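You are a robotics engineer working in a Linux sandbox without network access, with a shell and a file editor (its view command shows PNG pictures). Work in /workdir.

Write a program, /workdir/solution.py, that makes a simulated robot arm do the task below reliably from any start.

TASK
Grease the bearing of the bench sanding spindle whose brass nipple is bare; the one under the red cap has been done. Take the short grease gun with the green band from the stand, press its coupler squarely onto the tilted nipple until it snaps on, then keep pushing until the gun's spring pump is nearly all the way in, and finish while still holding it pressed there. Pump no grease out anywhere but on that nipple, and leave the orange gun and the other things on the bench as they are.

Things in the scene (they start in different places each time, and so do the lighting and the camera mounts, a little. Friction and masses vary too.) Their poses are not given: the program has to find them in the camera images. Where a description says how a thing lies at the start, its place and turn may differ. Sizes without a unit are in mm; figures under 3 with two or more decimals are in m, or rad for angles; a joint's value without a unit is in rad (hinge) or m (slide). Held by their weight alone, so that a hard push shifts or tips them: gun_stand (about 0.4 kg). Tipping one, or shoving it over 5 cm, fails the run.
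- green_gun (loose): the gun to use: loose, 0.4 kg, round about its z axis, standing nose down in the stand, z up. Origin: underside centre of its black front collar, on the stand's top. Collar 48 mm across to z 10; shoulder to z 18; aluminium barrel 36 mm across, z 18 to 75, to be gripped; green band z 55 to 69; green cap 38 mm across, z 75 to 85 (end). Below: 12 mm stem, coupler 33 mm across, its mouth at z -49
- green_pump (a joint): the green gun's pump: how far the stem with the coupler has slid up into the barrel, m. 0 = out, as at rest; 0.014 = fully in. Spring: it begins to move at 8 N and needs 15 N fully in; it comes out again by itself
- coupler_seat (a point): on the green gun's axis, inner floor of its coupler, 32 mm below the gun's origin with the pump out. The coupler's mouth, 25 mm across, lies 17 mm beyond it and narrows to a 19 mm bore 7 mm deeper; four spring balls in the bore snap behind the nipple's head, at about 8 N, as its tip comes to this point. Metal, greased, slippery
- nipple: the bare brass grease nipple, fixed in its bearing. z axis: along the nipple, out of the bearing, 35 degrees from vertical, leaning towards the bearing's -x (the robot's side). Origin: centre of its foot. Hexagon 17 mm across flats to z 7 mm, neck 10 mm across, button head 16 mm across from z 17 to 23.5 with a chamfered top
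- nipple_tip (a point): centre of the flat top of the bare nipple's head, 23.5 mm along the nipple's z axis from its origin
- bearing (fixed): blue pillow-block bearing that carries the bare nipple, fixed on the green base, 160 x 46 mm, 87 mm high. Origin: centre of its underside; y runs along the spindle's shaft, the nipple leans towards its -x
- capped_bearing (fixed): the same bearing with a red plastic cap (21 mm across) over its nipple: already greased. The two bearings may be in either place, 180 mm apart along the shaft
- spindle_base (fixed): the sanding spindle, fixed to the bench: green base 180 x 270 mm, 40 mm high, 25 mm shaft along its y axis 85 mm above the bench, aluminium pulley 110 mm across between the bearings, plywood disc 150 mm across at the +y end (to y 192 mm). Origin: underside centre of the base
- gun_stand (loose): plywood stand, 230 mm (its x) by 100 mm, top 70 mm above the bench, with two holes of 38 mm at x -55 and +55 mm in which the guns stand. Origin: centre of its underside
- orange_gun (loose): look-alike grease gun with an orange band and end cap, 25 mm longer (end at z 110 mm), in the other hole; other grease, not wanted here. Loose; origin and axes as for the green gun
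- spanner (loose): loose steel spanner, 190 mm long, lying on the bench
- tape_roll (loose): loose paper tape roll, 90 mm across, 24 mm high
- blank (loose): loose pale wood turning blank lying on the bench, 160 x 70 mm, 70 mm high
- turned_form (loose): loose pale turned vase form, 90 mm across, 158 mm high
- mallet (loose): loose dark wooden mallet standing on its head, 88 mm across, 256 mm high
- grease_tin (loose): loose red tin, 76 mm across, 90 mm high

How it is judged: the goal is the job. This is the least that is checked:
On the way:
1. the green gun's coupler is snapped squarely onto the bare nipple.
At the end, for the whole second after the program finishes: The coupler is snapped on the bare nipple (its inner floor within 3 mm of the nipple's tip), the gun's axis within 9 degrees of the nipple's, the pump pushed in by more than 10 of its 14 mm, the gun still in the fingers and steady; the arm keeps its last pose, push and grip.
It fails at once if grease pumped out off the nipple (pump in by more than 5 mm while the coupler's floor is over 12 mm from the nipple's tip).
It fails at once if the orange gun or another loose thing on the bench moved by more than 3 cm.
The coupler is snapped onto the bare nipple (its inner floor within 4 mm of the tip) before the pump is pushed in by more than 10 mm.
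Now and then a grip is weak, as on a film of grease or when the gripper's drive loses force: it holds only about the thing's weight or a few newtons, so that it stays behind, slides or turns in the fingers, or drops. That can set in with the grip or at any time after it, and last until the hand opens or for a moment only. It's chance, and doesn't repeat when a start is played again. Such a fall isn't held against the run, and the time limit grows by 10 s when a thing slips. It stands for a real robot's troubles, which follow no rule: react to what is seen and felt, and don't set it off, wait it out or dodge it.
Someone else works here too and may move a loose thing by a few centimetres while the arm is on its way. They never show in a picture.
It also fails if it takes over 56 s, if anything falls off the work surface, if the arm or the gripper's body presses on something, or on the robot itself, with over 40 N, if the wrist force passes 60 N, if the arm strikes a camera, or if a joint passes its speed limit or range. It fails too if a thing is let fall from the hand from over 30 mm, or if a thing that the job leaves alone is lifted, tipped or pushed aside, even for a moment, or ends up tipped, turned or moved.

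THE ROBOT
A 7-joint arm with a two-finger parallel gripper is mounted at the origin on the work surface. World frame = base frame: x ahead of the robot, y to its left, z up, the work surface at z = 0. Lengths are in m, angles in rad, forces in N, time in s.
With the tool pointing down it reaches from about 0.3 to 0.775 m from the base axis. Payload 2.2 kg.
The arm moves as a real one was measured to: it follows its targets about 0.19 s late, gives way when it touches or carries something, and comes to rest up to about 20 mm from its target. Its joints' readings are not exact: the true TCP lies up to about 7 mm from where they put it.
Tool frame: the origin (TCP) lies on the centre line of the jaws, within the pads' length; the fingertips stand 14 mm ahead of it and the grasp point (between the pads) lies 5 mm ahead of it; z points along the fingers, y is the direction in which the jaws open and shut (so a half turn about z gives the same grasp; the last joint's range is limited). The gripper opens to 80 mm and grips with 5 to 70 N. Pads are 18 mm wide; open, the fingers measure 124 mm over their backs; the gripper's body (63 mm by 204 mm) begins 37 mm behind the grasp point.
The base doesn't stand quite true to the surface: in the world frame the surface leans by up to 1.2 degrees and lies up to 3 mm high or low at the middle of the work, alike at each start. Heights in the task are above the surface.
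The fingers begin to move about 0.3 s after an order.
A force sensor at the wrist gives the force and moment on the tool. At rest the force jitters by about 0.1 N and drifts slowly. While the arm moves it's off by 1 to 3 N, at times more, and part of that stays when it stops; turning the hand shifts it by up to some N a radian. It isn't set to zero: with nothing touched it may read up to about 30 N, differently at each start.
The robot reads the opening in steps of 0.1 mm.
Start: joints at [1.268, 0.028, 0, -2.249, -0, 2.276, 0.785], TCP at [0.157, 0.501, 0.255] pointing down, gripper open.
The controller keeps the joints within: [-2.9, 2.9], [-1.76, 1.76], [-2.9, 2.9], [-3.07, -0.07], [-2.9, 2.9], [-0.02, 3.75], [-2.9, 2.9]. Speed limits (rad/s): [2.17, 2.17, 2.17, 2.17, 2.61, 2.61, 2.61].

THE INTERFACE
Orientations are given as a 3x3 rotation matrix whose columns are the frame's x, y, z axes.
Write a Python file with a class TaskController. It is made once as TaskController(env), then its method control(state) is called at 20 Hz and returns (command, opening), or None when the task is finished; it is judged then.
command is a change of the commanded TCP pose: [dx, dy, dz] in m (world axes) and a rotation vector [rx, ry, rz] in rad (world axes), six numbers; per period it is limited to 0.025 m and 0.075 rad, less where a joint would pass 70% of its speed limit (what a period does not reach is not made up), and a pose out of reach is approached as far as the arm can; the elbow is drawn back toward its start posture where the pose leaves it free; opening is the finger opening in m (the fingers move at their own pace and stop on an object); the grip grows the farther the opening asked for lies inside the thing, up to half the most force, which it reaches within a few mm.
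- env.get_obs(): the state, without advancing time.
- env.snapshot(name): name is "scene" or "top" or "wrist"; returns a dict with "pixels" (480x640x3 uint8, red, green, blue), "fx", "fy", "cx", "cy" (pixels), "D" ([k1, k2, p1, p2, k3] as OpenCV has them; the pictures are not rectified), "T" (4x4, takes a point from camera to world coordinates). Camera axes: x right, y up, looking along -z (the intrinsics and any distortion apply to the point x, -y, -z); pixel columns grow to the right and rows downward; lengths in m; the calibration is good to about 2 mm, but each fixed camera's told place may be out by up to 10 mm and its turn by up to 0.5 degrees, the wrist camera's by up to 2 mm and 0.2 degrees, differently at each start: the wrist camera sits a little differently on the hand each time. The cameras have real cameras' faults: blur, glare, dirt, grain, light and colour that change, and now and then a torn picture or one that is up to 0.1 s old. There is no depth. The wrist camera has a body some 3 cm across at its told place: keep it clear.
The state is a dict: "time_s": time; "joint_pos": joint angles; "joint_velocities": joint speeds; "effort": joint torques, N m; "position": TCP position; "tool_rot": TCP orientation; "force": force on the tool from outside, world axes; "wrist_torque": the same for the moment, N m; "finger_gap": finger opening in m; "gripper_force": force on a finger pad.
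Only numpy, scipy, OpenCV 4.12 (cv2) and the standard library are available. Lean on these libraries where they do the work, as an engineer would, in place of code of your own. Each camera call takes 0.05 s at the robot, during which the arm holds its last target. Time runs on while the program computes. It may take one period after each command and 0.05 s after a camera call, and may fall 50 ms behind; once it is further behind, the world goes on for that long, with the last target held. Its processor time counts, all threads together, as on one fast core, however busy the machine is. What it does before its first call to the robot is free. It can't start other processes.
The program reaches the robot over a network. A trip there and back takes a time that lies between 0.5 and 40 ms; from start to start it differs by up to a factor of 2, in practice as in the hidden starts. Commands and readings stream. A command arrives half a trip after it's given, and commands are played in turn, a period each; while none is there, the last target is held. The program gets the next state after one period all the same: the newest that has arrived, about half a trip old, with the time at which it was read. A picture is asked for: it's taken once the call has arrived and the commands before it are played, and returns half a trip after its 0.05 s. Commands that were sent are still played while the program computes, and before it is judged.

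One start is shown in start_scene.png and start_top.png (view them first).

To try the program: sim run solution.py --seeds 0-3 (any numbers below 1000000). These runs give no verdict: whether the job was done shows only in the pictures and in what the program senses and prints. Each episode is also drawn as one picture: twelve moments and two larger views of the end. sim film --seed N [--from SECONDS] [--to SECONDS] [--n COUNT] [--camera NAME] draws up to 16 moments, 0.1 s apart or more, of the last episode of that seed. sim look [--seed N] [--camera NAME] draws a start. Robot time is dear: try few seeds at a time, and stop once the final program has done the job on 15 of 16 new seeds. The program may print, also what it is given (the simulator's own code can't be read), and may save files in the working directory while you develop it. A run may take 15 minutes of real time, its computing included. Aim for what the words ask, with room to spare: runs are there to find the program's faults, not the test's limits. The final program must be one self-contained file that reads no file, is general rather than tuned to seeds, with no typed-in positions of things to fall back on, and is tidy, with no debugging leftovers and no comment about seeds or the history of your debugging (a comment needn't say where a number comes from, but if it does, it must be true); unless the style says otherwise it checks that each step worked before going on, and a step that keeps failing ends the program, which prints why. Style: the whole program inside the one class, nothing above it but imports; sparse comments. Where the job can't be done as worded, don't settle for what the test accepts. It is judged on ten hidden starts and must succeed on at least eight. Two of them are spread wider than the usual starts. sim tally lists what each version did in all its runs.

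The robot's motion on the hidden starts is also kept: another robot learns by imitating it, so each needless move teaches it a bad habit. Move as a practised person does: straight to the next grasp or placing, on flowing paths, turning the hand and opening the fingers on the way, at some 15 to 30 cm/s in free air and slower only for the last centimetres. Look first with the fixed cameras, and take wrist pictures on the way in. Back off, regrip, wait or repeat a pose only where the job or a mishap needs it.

View /workdir/start_scene.png

View /workdir/start_top.png

```bash
cd /workdir; ls -la; sim --help; sim run --help; sim look --help; sim film --help; nproc; python3 -c "import cv2,scipy,numpy;print(cv2.__version__,scipy.__version__,numpy.__version__)"; pip list 2>/dev/null
```

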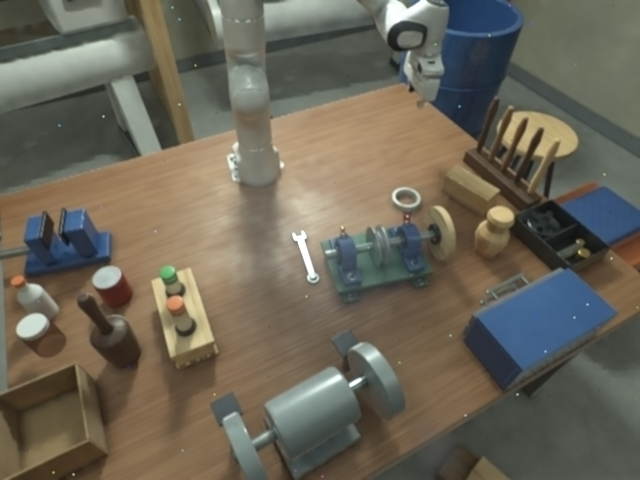

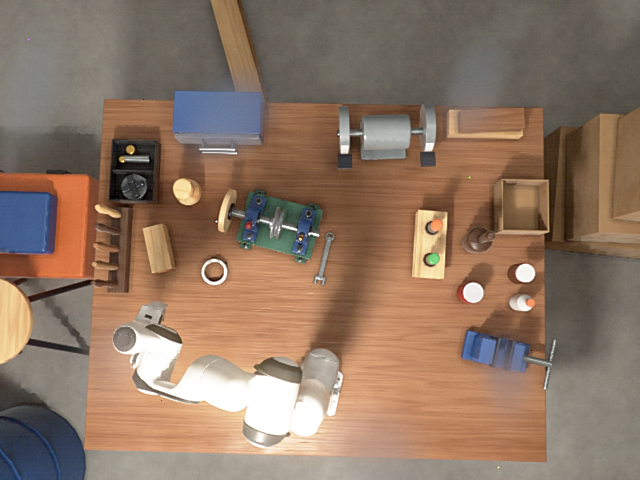

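```text
total 744
drwxr-xr-x  3 agent agent   4096 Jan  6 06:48 .
drwxr-xr-x 23 root  root    4096 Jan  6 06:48 ..
drwxr-xr-x  2 agent agent   4096 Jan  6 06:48 pics
-rw-r--r--  1 agent agent 339291 Jan  1  1970 start_scene.png
-rw-r--r--  1 agent agent 407341 Jan  1  1970 start_top.png
usage: sim [-h] {run,look,film,tally} ...

positional arguments:
  {run,look,film,tally}

options:
  -h, --help            show this help message and exit
usage: sim run [-h] [--seeds SEEDS] [--film] program

positional arguments:
  program

options:
  -h, --help     show this help message and exit
  --seeds SEEDS
  --film
usage: sim look [-h] [--seed SEED] [--camera CAMERA]

options:
  -h, --help       show this help message and exit
  --seed SEED
  --camera CAMERA
usage: sim film [-h] [--seed SEED] [--from START] [--to STOP] [--n N]
                [--camera CAMERA]

options:
  -h, --help       show this help message and exit
  --seed SEED
  --from START
  --to STOP
  --n N
  --camera CAMERA
4
4.12.0 1.16.1 2.3.5
```

```bash
cd /workdir; mkdir -p d; cat > grab.py <<'E'
import numpy as np, pickle, time, os, cv2
class TaskController:
    def __init__(s, env):
        s.env=env
    def control(s, st):
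        d={n:s.env.snapshot(n) for n in ("scene","top","wrist")}
        d['st']=st
        k=len([f for f in os.listdir('/workdir/d') if f.startswith('start')])
        pickle.dump(d,open(f'/workdir/d/start{k}.pkl','wb'))
        np.set_printoptions(precision=4,suppress=True)
        if k<2:
          print(st)
          for n in ("scene","top","wrist"): print(n,{a:b for a,b in d[n].items() if a!='pixels'})
        return None
E
time sim run grab.py --seeds 0-1; ls d pics; sim look --seed 2 --camera top
```

```text
seed 0: ran (1.47 s)
  peaks (forces smoothed over 0.04 s; joint_speed as a share of its limit): {'wrist_N': 0.04, 'joint_speed': 0.0}
  printed:
    {'time_s': 0.0, 'joint_pos': array([ 1.2679,  0.0338,  0.0001, -2.2483, -0.    ,  2.2764,  0.7854]), 'joint_velocities': array([-0.0015, -0.0001, -0.0014, -0.    ,  0.0007,  0.0022,  0.0003]), 'effort': array([ -0.3079, -30.4158,  -0.2442,  21.3149,   0.4724,   2.4407,
             0.0037]), 'position': array([0.1565, 0.5008, 0.2517]), 'tool_rot': array([[ 0.2982,  0.9545, -0.0017],
           [ 0.9545, -0.2982, -0.0055],
           [-0.0058, -0.    , -1.    ]]), 'force': array([  7.0644,  13.7399, -23.0247]), 'wrist_torque': array([ 0.3491, -0.4404, -0.1568]), 'gripper_force': 0.0, 'finger_gap': 0.080504}
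    scene {'fx': 426.4266666666666, 'fy': 426.4266666666666, 'cx': 319.5, 'cy': 239.5, 'D': array([-0.05,  0.06,  0.  ,  0.  ,  0.  ]), 'T': array([[ 0.4678, -0.6848,  0.5587,  1.1004],
           [ 0.8838,  0.3558, -0.3039, -0.352 ],
           [ 0.0093,  0.636 ,  0.7717,  0.9727],
           [ 0.    ,  0.    ,  0.    ,  1.    ]])}
    top {'fx': 610.48, 'fy': 610.1999999999999, 'cx': 319.0733333333333, 'cy': 238.20666666666668, 'D': array([0., 0., 0., 0., 0.]), 'T': array([[-0.0102,  0.995 , -0.0994,  0.28  ],
           [-0.9999, -0.0111, -0.0082, -0.0419],
           [-0.0093,  0.0994,  0.995 ,  2.1705],
           [ 0.    ,  0.    ,  0.    ,  1.    ]])}
    wrist {'fx': 393.1, 'fy': 392.61, 'cx': 321.73, 'cy': 241.0, 'D': array([-0.0536,  0.0594, -0.0008, -0.    , -0.0202]), 'T': array([[ 0.9545,  0.2817,  0.098 ,  0.1781],
           [-0.2983,  0.9007,  0.3159,  0.5674],
           [ 0.0007, -0.3307,  0.9437,  0.3295],
           [ 0.    ,  0.    ,  0.    ,  1.    ]])}
seed 1: ran (1.47 s)
  peaks (forces smoothed over 0.04 s; joint_speed as a share of its limit): {'wrist_N': 0.04, 'joint_speed': 0.0}
  printed:
    {'time_s': 0.0, 'joint_pos': array([ 1.2679,  0.0338,  0.0001, -2.2483,  0.    ,  2.2764,  0.7854]), 'joint_velocities': array([-0.0013,  0.0005,  0.0015,  0.0013,  0.0009,  0.001 ,  0.0007]), 'effort': array([ -0.3061, -30.4026,  -0.2379,  21.3307,   0.4842,   2.4458,
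             0.0035]), 'position': array([0.1565, 0.5008, 0.2517]), 'tool_rot': array([[ 0.2982,  0.9545, -0.0017],
           [ 0.9545, -0.2982, -0.0055],
           [-0.0058, -0.    , -1.    ]]), 'force': array([  2.0909, -12.9831,  -5.9341]), 'wrist_torque': array([-0.1495,  0.0393, -0.1482]), 'gripper_force': 0.0, 'finger_gap': 0.080504}
    scene {'fx': 426.4266666666666, 'fy': 426.4266666666666, 'cx': 319.5, 'cy': 239.5, 'D': array([-0.05,  0.06,  0.  ,  0.  ,  0.  ]), 'T': array([[ 0.4942, -0.6599,  0.5659,  1.1045],
           [ 0.8693,  0.3652, -0.3332, -0.3719],
           [ 0.0132,  0.6566,  0.7541,  0.9303],
           [ 0.    ,  0.    ,  0.    ,  1.    ]])}
    top {'fx': 610.48, 'fy': 610.1999999999999, 'cx': 319.0733333333333, 'cy': 238.20666666666668, 'D': array([0., 0., 0., 0., 0.]), 'T': array([[-0.02  ,  0.9943, -0.1045,  0.2577],
           [-0.9997, -0.0217, -0.0146, -0.03  ],
           [-0.0168,  0.1042,  0.9944,  2.1887],
           [ 0.    ,  0.    ,  0.    ,  1.    ]])}
    wrist {'fx': 393.1, 'fy': 392.61, 'cx': 321.73, 'cy': 241.0, 'D': array([-0.0536,  0.0594, -0.0008, -0.    , -0.0202]), 'T': array([[ 0.9545,  0.2817,  0.098 ,  0.1781],
           [-0.2983,  0.9007,  0.3159,  0.5674],
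           [ 0.0007, -0.3307,  0.9437,  0.3295],
           [ 0.    ,  0.    ,  0.    ,  1.    ]])}
2 run
d:
start0.pkl
start1.pkl

pics:
picture: /workdir/pics/look_1.png

real	0m12.863s
user	0m0.035s
sys	0m0.004s
```

```bash
cd /workdir; time sim run grab.py --seeds 2-15 | grep -v peaks | tail -3; ls pics; python3 - <<'E'
import pickle,cv2,numpy as np
ims=[];ims2=[]
for k in range(16):
    d=pickle.load(open(f'd/start{k}.pkl','rb'))
    ims.append(d['top']['pixels'][130:340,130:530,::-1]); ims2.append(d['scene']['pixels'][170:400,80:520,::-1])
g=lambda L:np.vstack([np.hstack(L[i*4:i*4+4]) for i in range(4)])
cv2.imwrite('a.png',g(ims));cv2.imwrite('b.png',g(ims2))
cv2.imwrite('c.png',d['wrist']['pixels'][...,::-1])
E
```

View /workdir/a.png

View /workdir/b.png

View /workdir/c.png

```text
seed 14: ran (1.47 s)
seed 15: ran (1.47 s)
14 run
look_1.png

real	0m39.182s
user	0m0.041s
sys	0m0.016s
```

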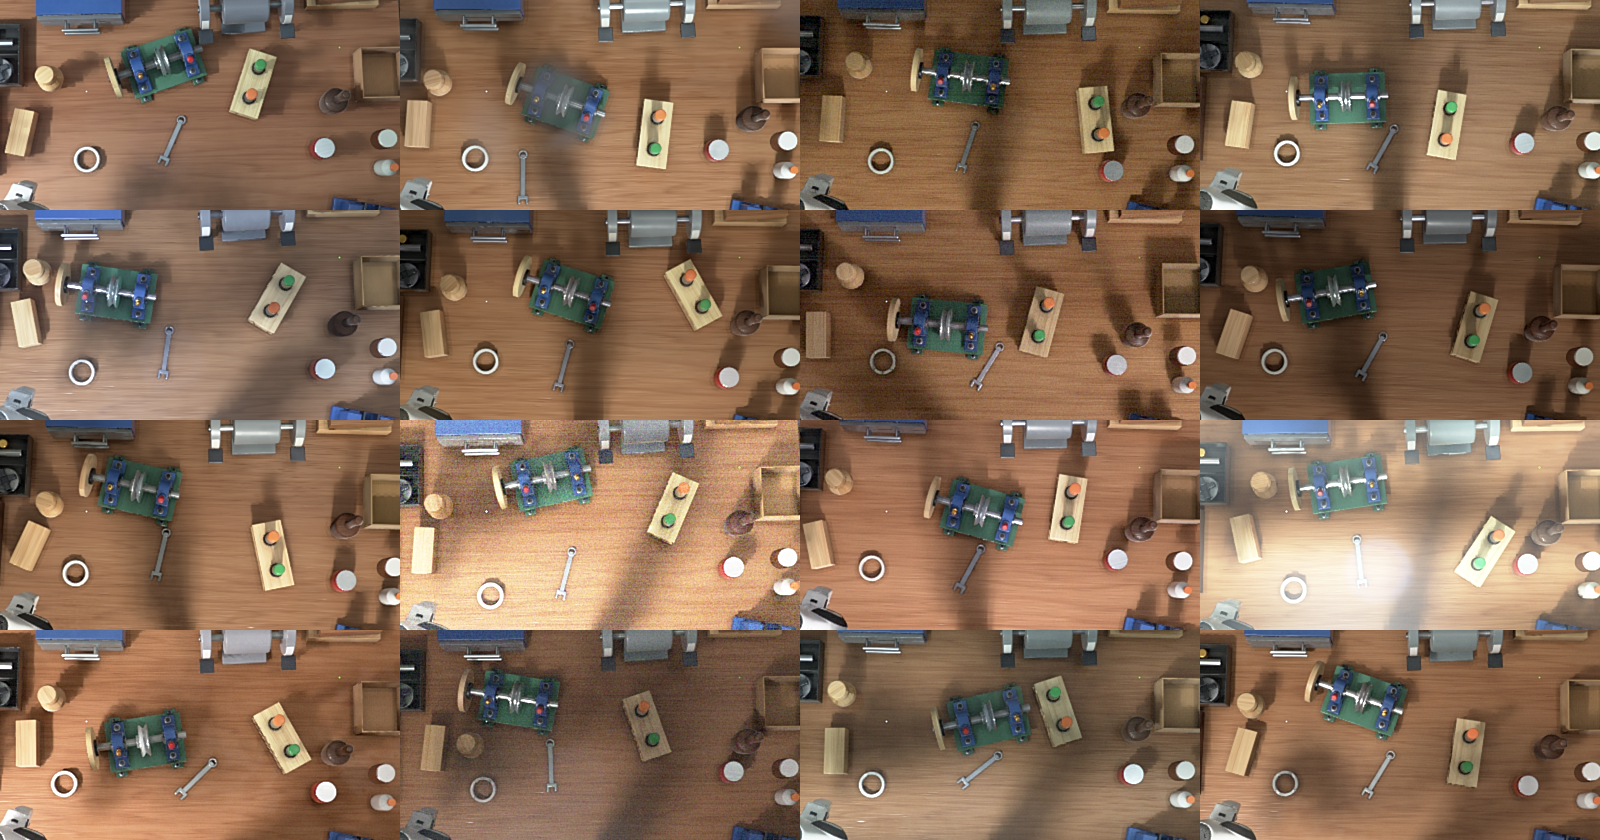

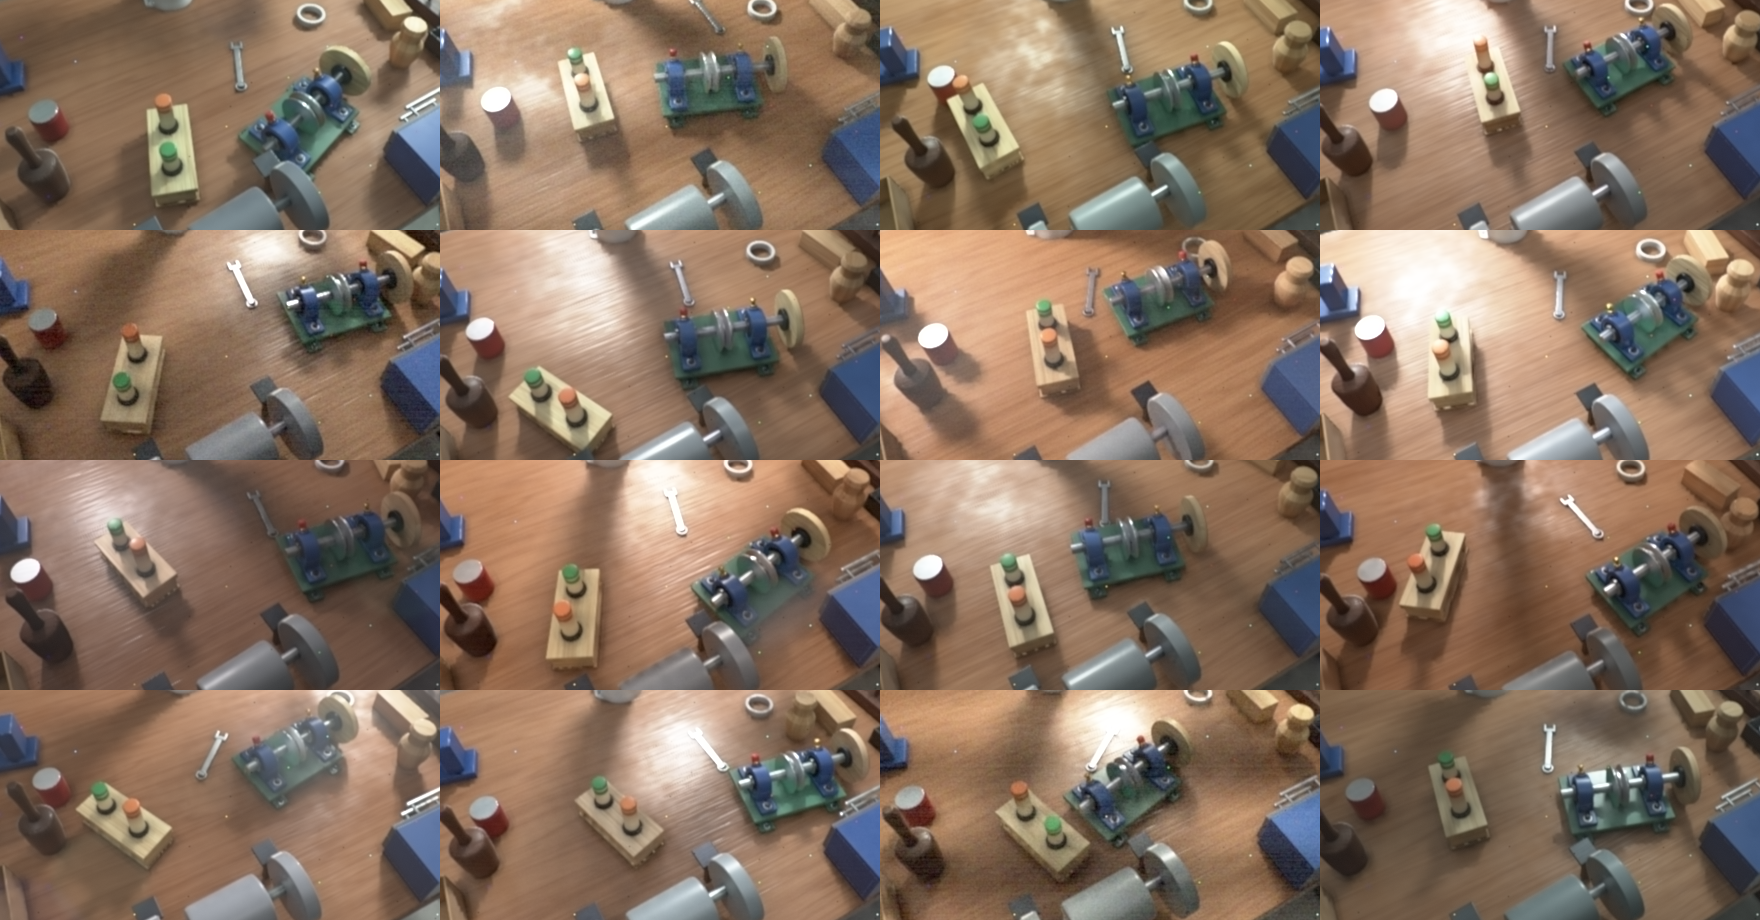

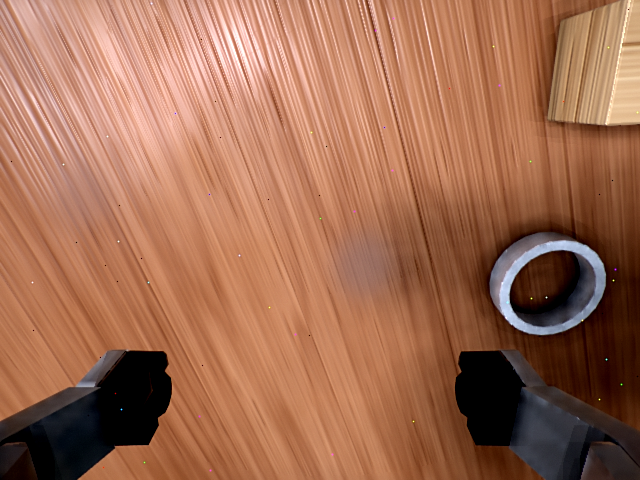

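```bash
cd /workdir; python3 - <<'E'
import pickle,cv2,numpy as np
rows=[]
for k in (1,3,9,13):
    d=pickle.load(open(f'd/start{k}.pkl','rb'))
    a=cv2.resize(d['top']['pixels'][140:300,180:480,::-1],None,fx=3,fy=3,interpolation=cv2.INTER_CUBIC)
    b=cv2.resize(d['scene']['pixels'][175:367,140:500,::-1],None,fx=2.5,fy=2.5,interpolation=cv2.INTER_CUBIC)
    rows.append(np.hstack([a,b]))
cv2.imwrite('a.png',np.vstack(rows))
ims=[]
for k in range(16):
    d=pickle.load(open(f'd/start{k}.pkl','rb'))
    p=cv2.GaussianBlur(d['top']['pixels'].astype(np.float32),(0,0),0.8)[130:340,130:530]+8
    R,G,B=[p[...,i] for i in range(3)]
    s=R+G+B
    o=np.dstack([(B-np.maximum(G,R))/s*5,(G-np.maximum(R,B))/s*8,((R-G)/s-0.15)*5])
    ims.append((o.clip(0,1)*255).astype(np.uint8))
g=lambda L:np.vstack([np.hstack(L[i*4:i*4+4]) for i in range(4)])
cv2.imwrite('b.png',g(ims))
E
```

View /workdir/a.png

View /workdir/b.png

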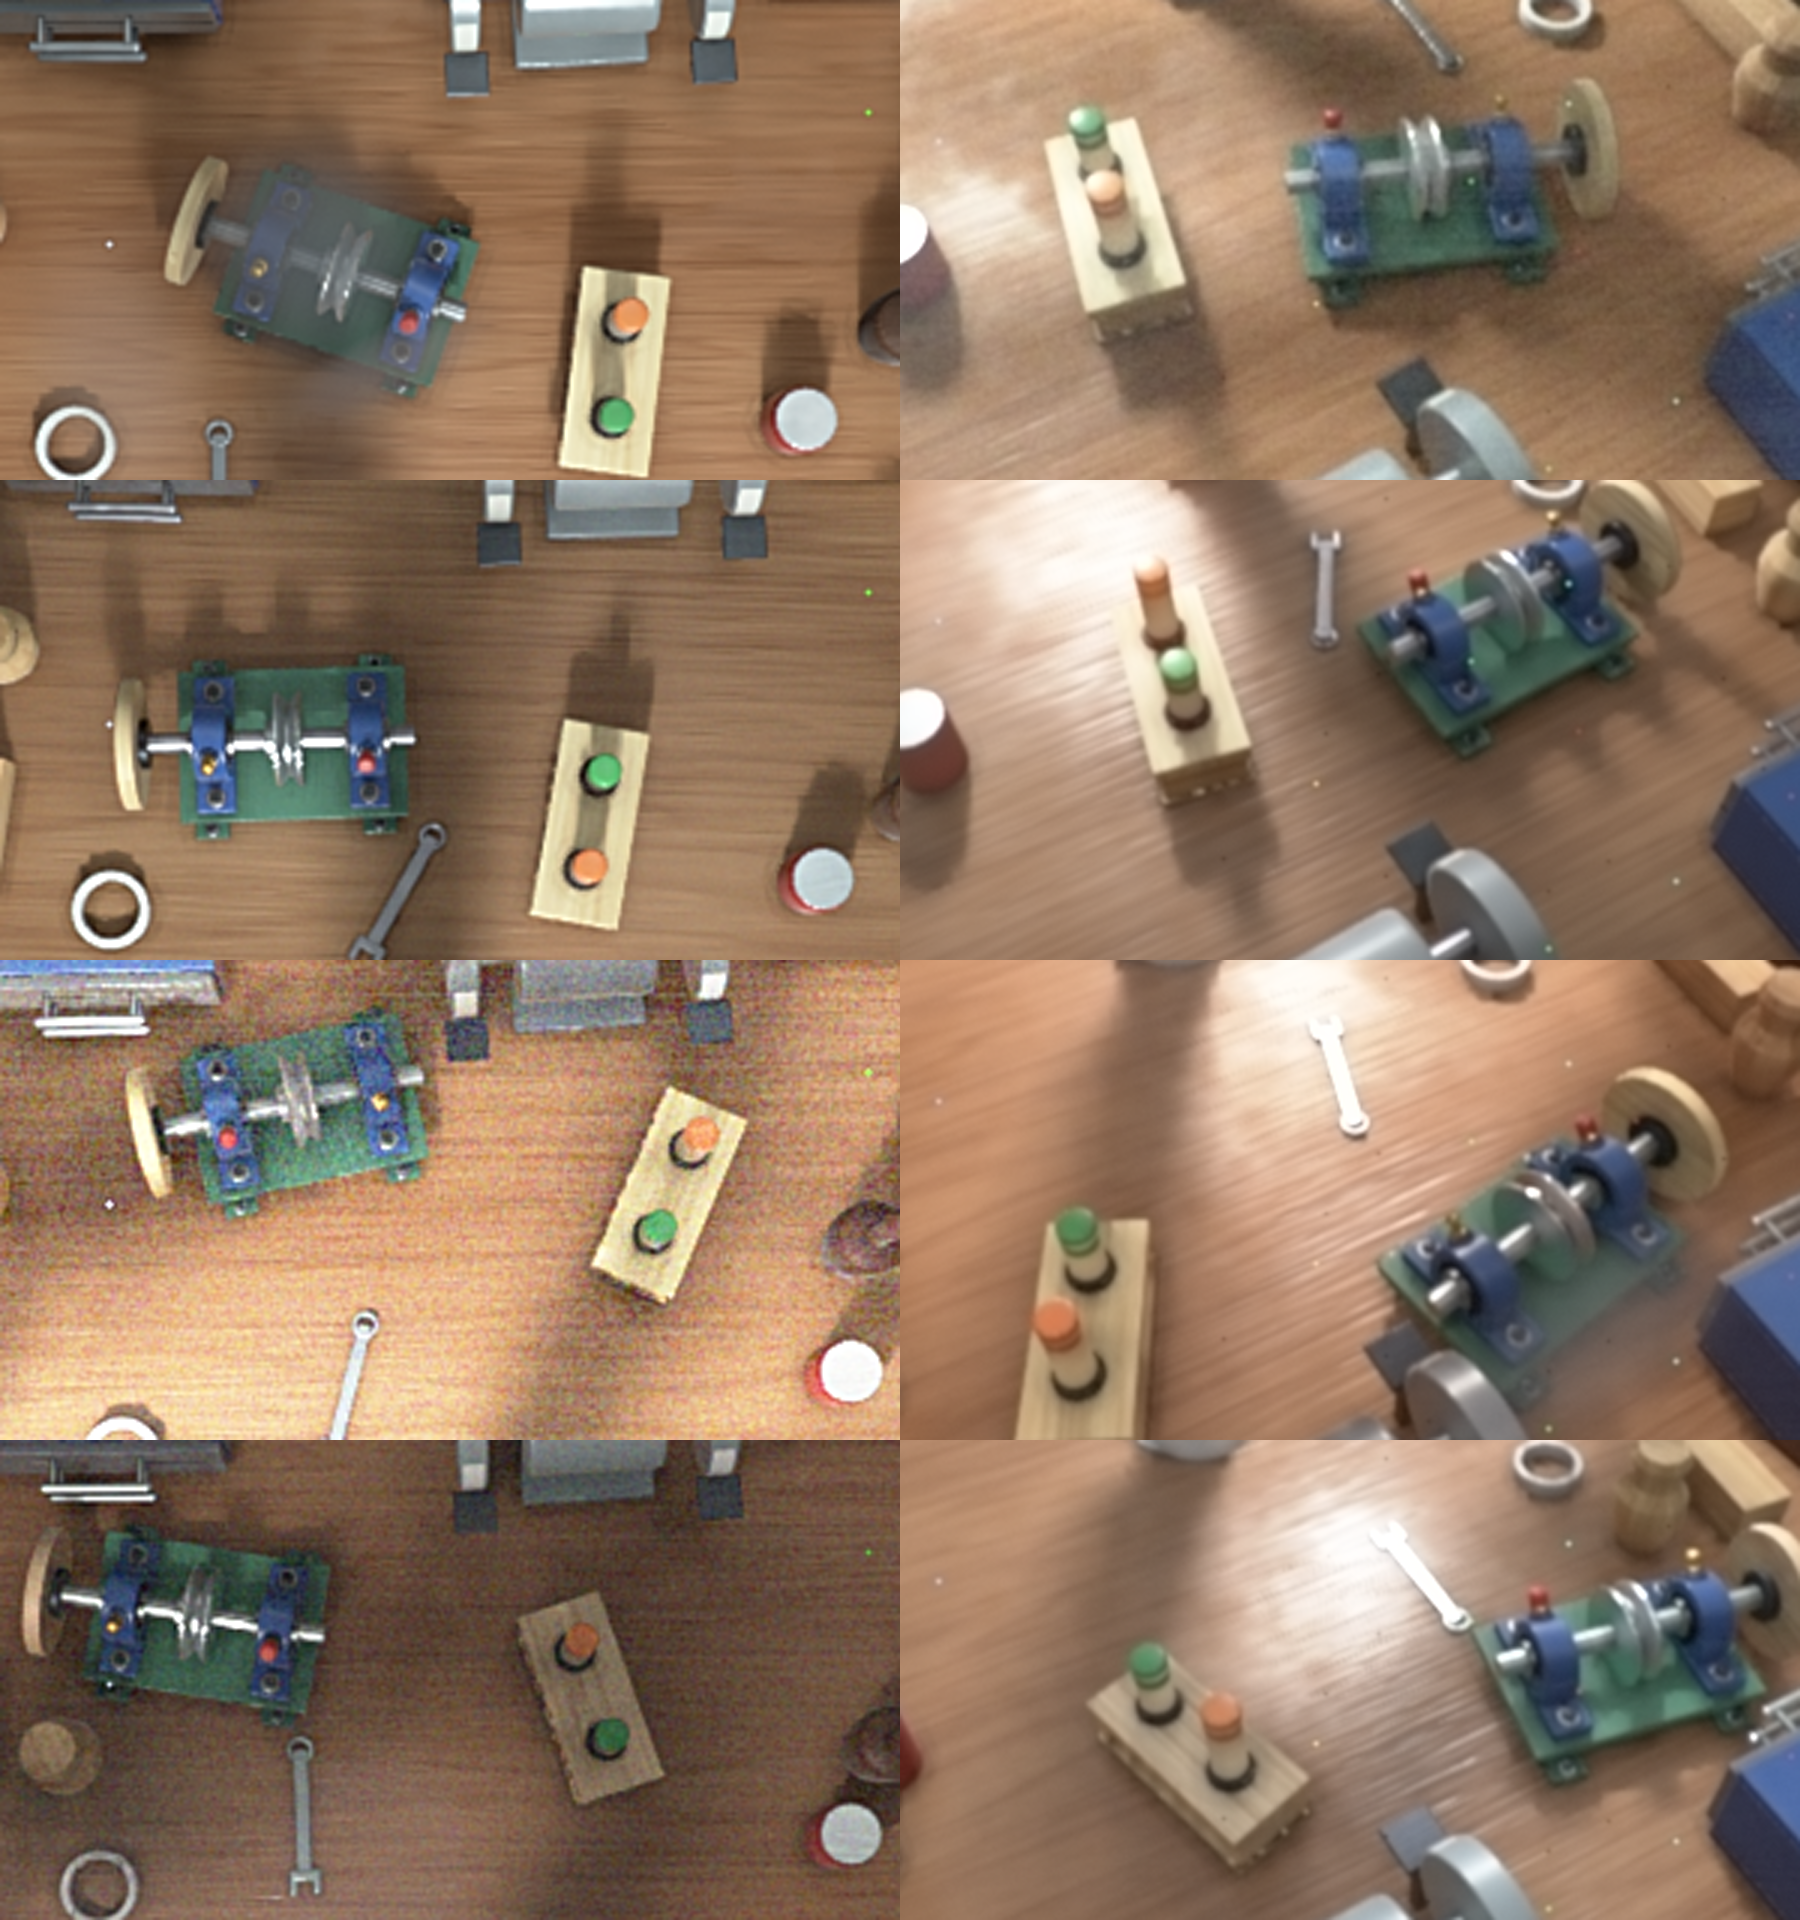

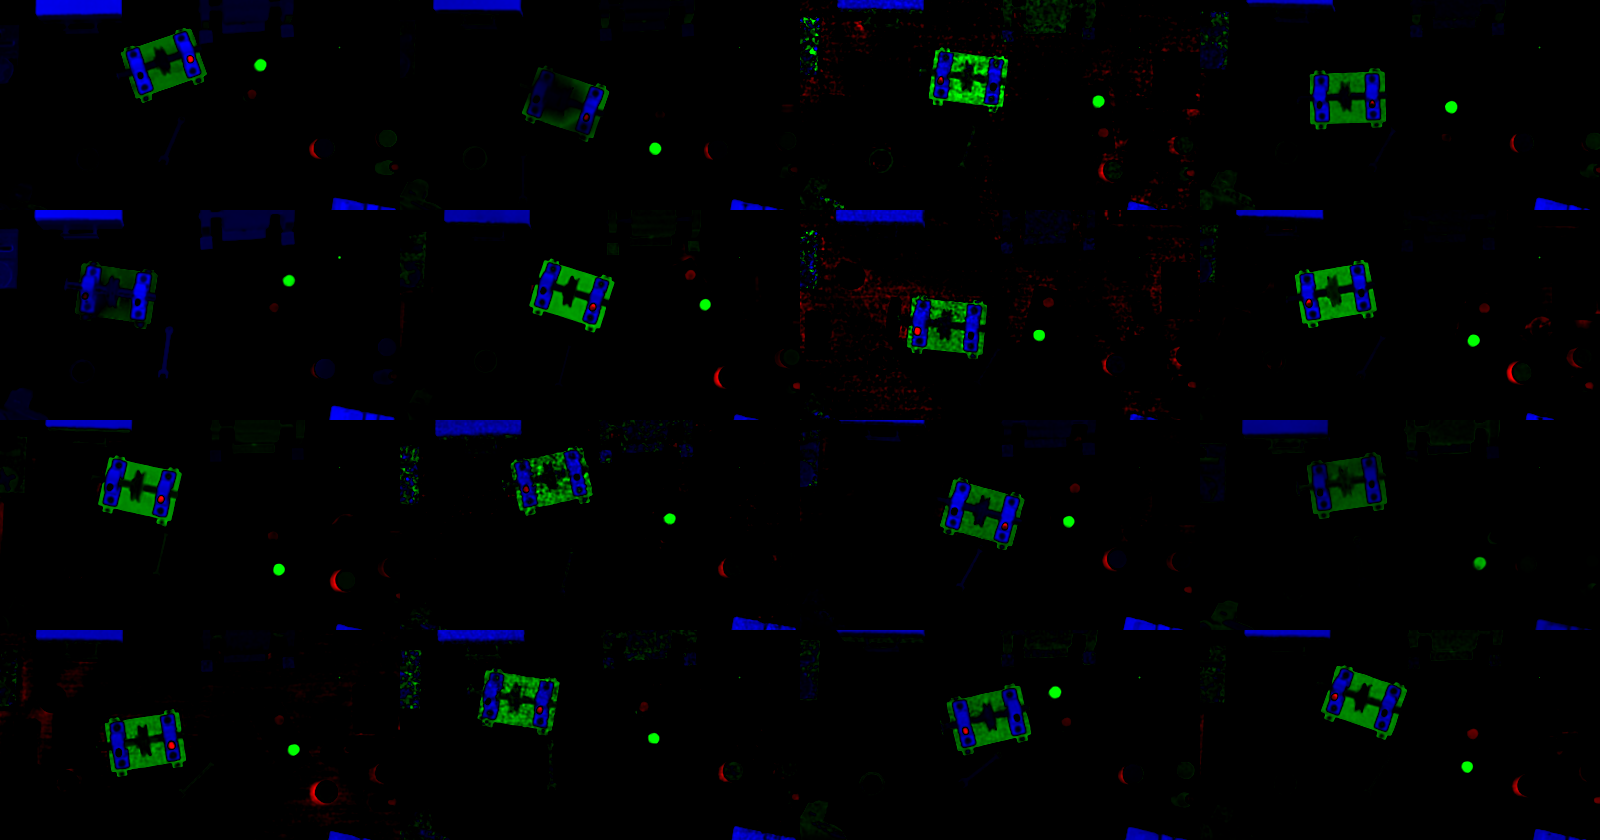

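```bash
cd /workdir; cat > per.py <<'E'
import numpy as np, cv2
from scipy.spatial.transform import Rotation as Rot
from scipy import optimize, ndimage
def project(c,P):
    P=np.asarray(P,float); q=(P-c['T'][:3,3])@c['T'][:3,:3]
    x=q[...,0]/-q[...,2]; y=q[...,1]/q[...,2]
    k1,k2,p1,p2,k3=c['D']; r=x*x+y*y; f=1+r*(k1+r*(k2+r*k3))
    return np.stack([c['fx']*(x*f+2*p1*x*y+p2*(r+2*x*x))+c['cx'],c['fy']*(y*f+p1*(r+2*y*y)+2*p2*x*y)+c['cy']],-1)
def ray(c,uv):
    K=np.array([[c['fx'],0,c['cx']],[0,c['fy'],c['cy']],[0,0,1]])
    x,y=cv2.undistortPoints(np.array([[uv]],float),K,np.array(c['D']))[0,0]
    d=c['T'][:3,:3]@[x,-y,-1]; return d/np.linalg.norm(d)
def onplane(c,uv,z):
    d=ray(c,uv);o=c['T'][:3,3];return o+d*(z-o[2])/d[2]
def chroma(c,sig=0.8):
    p=cv2.GaussianBlur(c['pixels'].astype(np.float32),(0,0),sig)+8
    return p/p.sum(2,keepdims=True)
def plan(c,img,z,xs,ys):
    X,Y=np.meshgrid(xs,ys,indexing='ij')
    uv=project(c,np.dstack([X,Y,X*0+z])).astype(np.float32)
    return cv2.remap(img,uv,None,cv2.INTER_LINEAR,borderMode=cv2.BORDER_REPLICATE)
def spindle(c):
    h=0.005; xs=np.arange(.15,.95,h); ys=np.arange(-.6,.6,h)
    r,g,b=cv2.split(plan(c,chroma(c),0.05,xs,ys))
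    F=np.dstack([np.clip(g-r,-.06,.04),np.clip(b-g,-.04,.04)])
    u=np.arange(-36,37)*h; X,Y=np.meshgrid(u,u,indexing='ij'); best=(-9,)
    for a in np.radians(np.arange(-60,61,4)):
        x=abs(X*np.cos(a)+Y*np.sin(a)); y=abs(-X*np.sin(a)+Y*np.cos(a))
        base=(x<.09)&(y<.135); blue=(x<.08)&(abs(y-.09)<.023)
        t=np.dstack([base*.1,np.where(blue,.08,0)]).astype(np.float32)
        m=cv2.matchTemplate(F,t,cv2.TM_CCOEFF_NORMED); _,v,_,(j,i)=cv2.minMaxLoc(m)
        if v>best[0]: best=(v,xs[i+36],ys[j+36],a)
    return best
def gun(c,sp):
    h=0.003; xs=np.arange(.2,.9,h); ys=np.arange(-.65,.65,h)
    r,g,b=cv2.split(plan(c,chroma(c),0.152,xs,ys))
    G=np.clip(g-np.maximum(r,b),0,.15)
    s=cv2.GaussianBlur(G,(0,0),3)-2*cv2.GaussianBlur(G,(0,0),12)
    X,Y=np.meshgrid(xs,ys,indexing='ij'); s[np.hypot(X-sp[0],Y-sp[1])<.16]=0
    i,j=np.unravel_index(s.argmax(),s.shape); return s.max(),xs[i],ys[j]
if __name__=='__main__':
    import pickle,time
    for k in range(16):
        d=pickle.load(open(f'd/start{k}.pkl','rb'));t=time.time()
        s=spindle(d['top']); g=gun(d['top'],s[1:]); t=time.time()-t
        g2=gun(d['scene'],s[1:])
        print(k,np.round(s[:3],3),round(np.degrees(s[3])),np.round(g,3),np.round(g2,3),round(t,2))
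E
python3 per.py
```

```text
0 [0.823 0.645 0.09 ] 16 [ 0.091  0.614 -0.242] [ 0.075  0.641 -0.269] 0.56
1 [0.877 0.515 0.06 ] -20 [ 0.092  0.347 -0.242] [ 0.043  0.341 -0.242] 0.53
2 [0.866 0.605 0.055] -8 [ 0.093  0.521 -0.389] [ 0.075  0.521 -0.386] 0.52
3 [0.881 0.505 0.145] 4 [ 0.092  0.473 -0.215] [ 0.041  0.485 -0.209] 0.52
4 [0.837 0.575 0.235] -8 [ 0.079  0.593 -0.359] [ 0.087  0.605 -0.365] 0.52
5 [0.875 0.575 0.06 ] -16 [ 0.093  0.527 -0.395] [ 0.067  0.539 -0.398] 0.53
6 [0.866 0.465 0.115] -4 [ 0.092  0.431 -0.2  ] [ 0.064  0.443 -0.197] 0.52
7 [0.892 0.575 0.155] 12 [ 0.093  0.413 -0.317] [ 0.045  0.449 -0.317] 0.54
8 [0.882 0.63  0.18 ] -12 [ 0.093  0.353 -0.302] [ 0.03   0.356 -0.299] 0.53
9 [0.84  0.685 0.115] 12 [ 0.09   0.518 -0.29 ] [ 0.074  0.512 -0.293] 0.52
10 [0.867 0.52  0.005] -16 [ 0.088  0.488 -0.29 ] [ 0.053  0.506 -0.29 ] 0.51
11 [0.846 0.635 0.145] 8 [ 0.048  0.353 -0.308] [ 0.062  0.368 -0.317] 0.51
12 [0.89 0.48 0.14] 8 [ 0.092  0.446 -0.362] [ 0.076  0.464 -0.377] 0.51
13 [0.852 0.635 0.245] -8 [ 0.09   0.485 -0.224] [ 0.063  0.479 -0.236] 0.51
14 [ 0.873  0.54  -0.015] 16 [ 0.093  0.62  -0.236] [ 0.082  0.629 -0.242] 0.51
15 [0.875 0.61  0.1  ] -20 [ 0.093  0.374 -0.257] [ 0.069  0.386 -0.266] 0.5
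```

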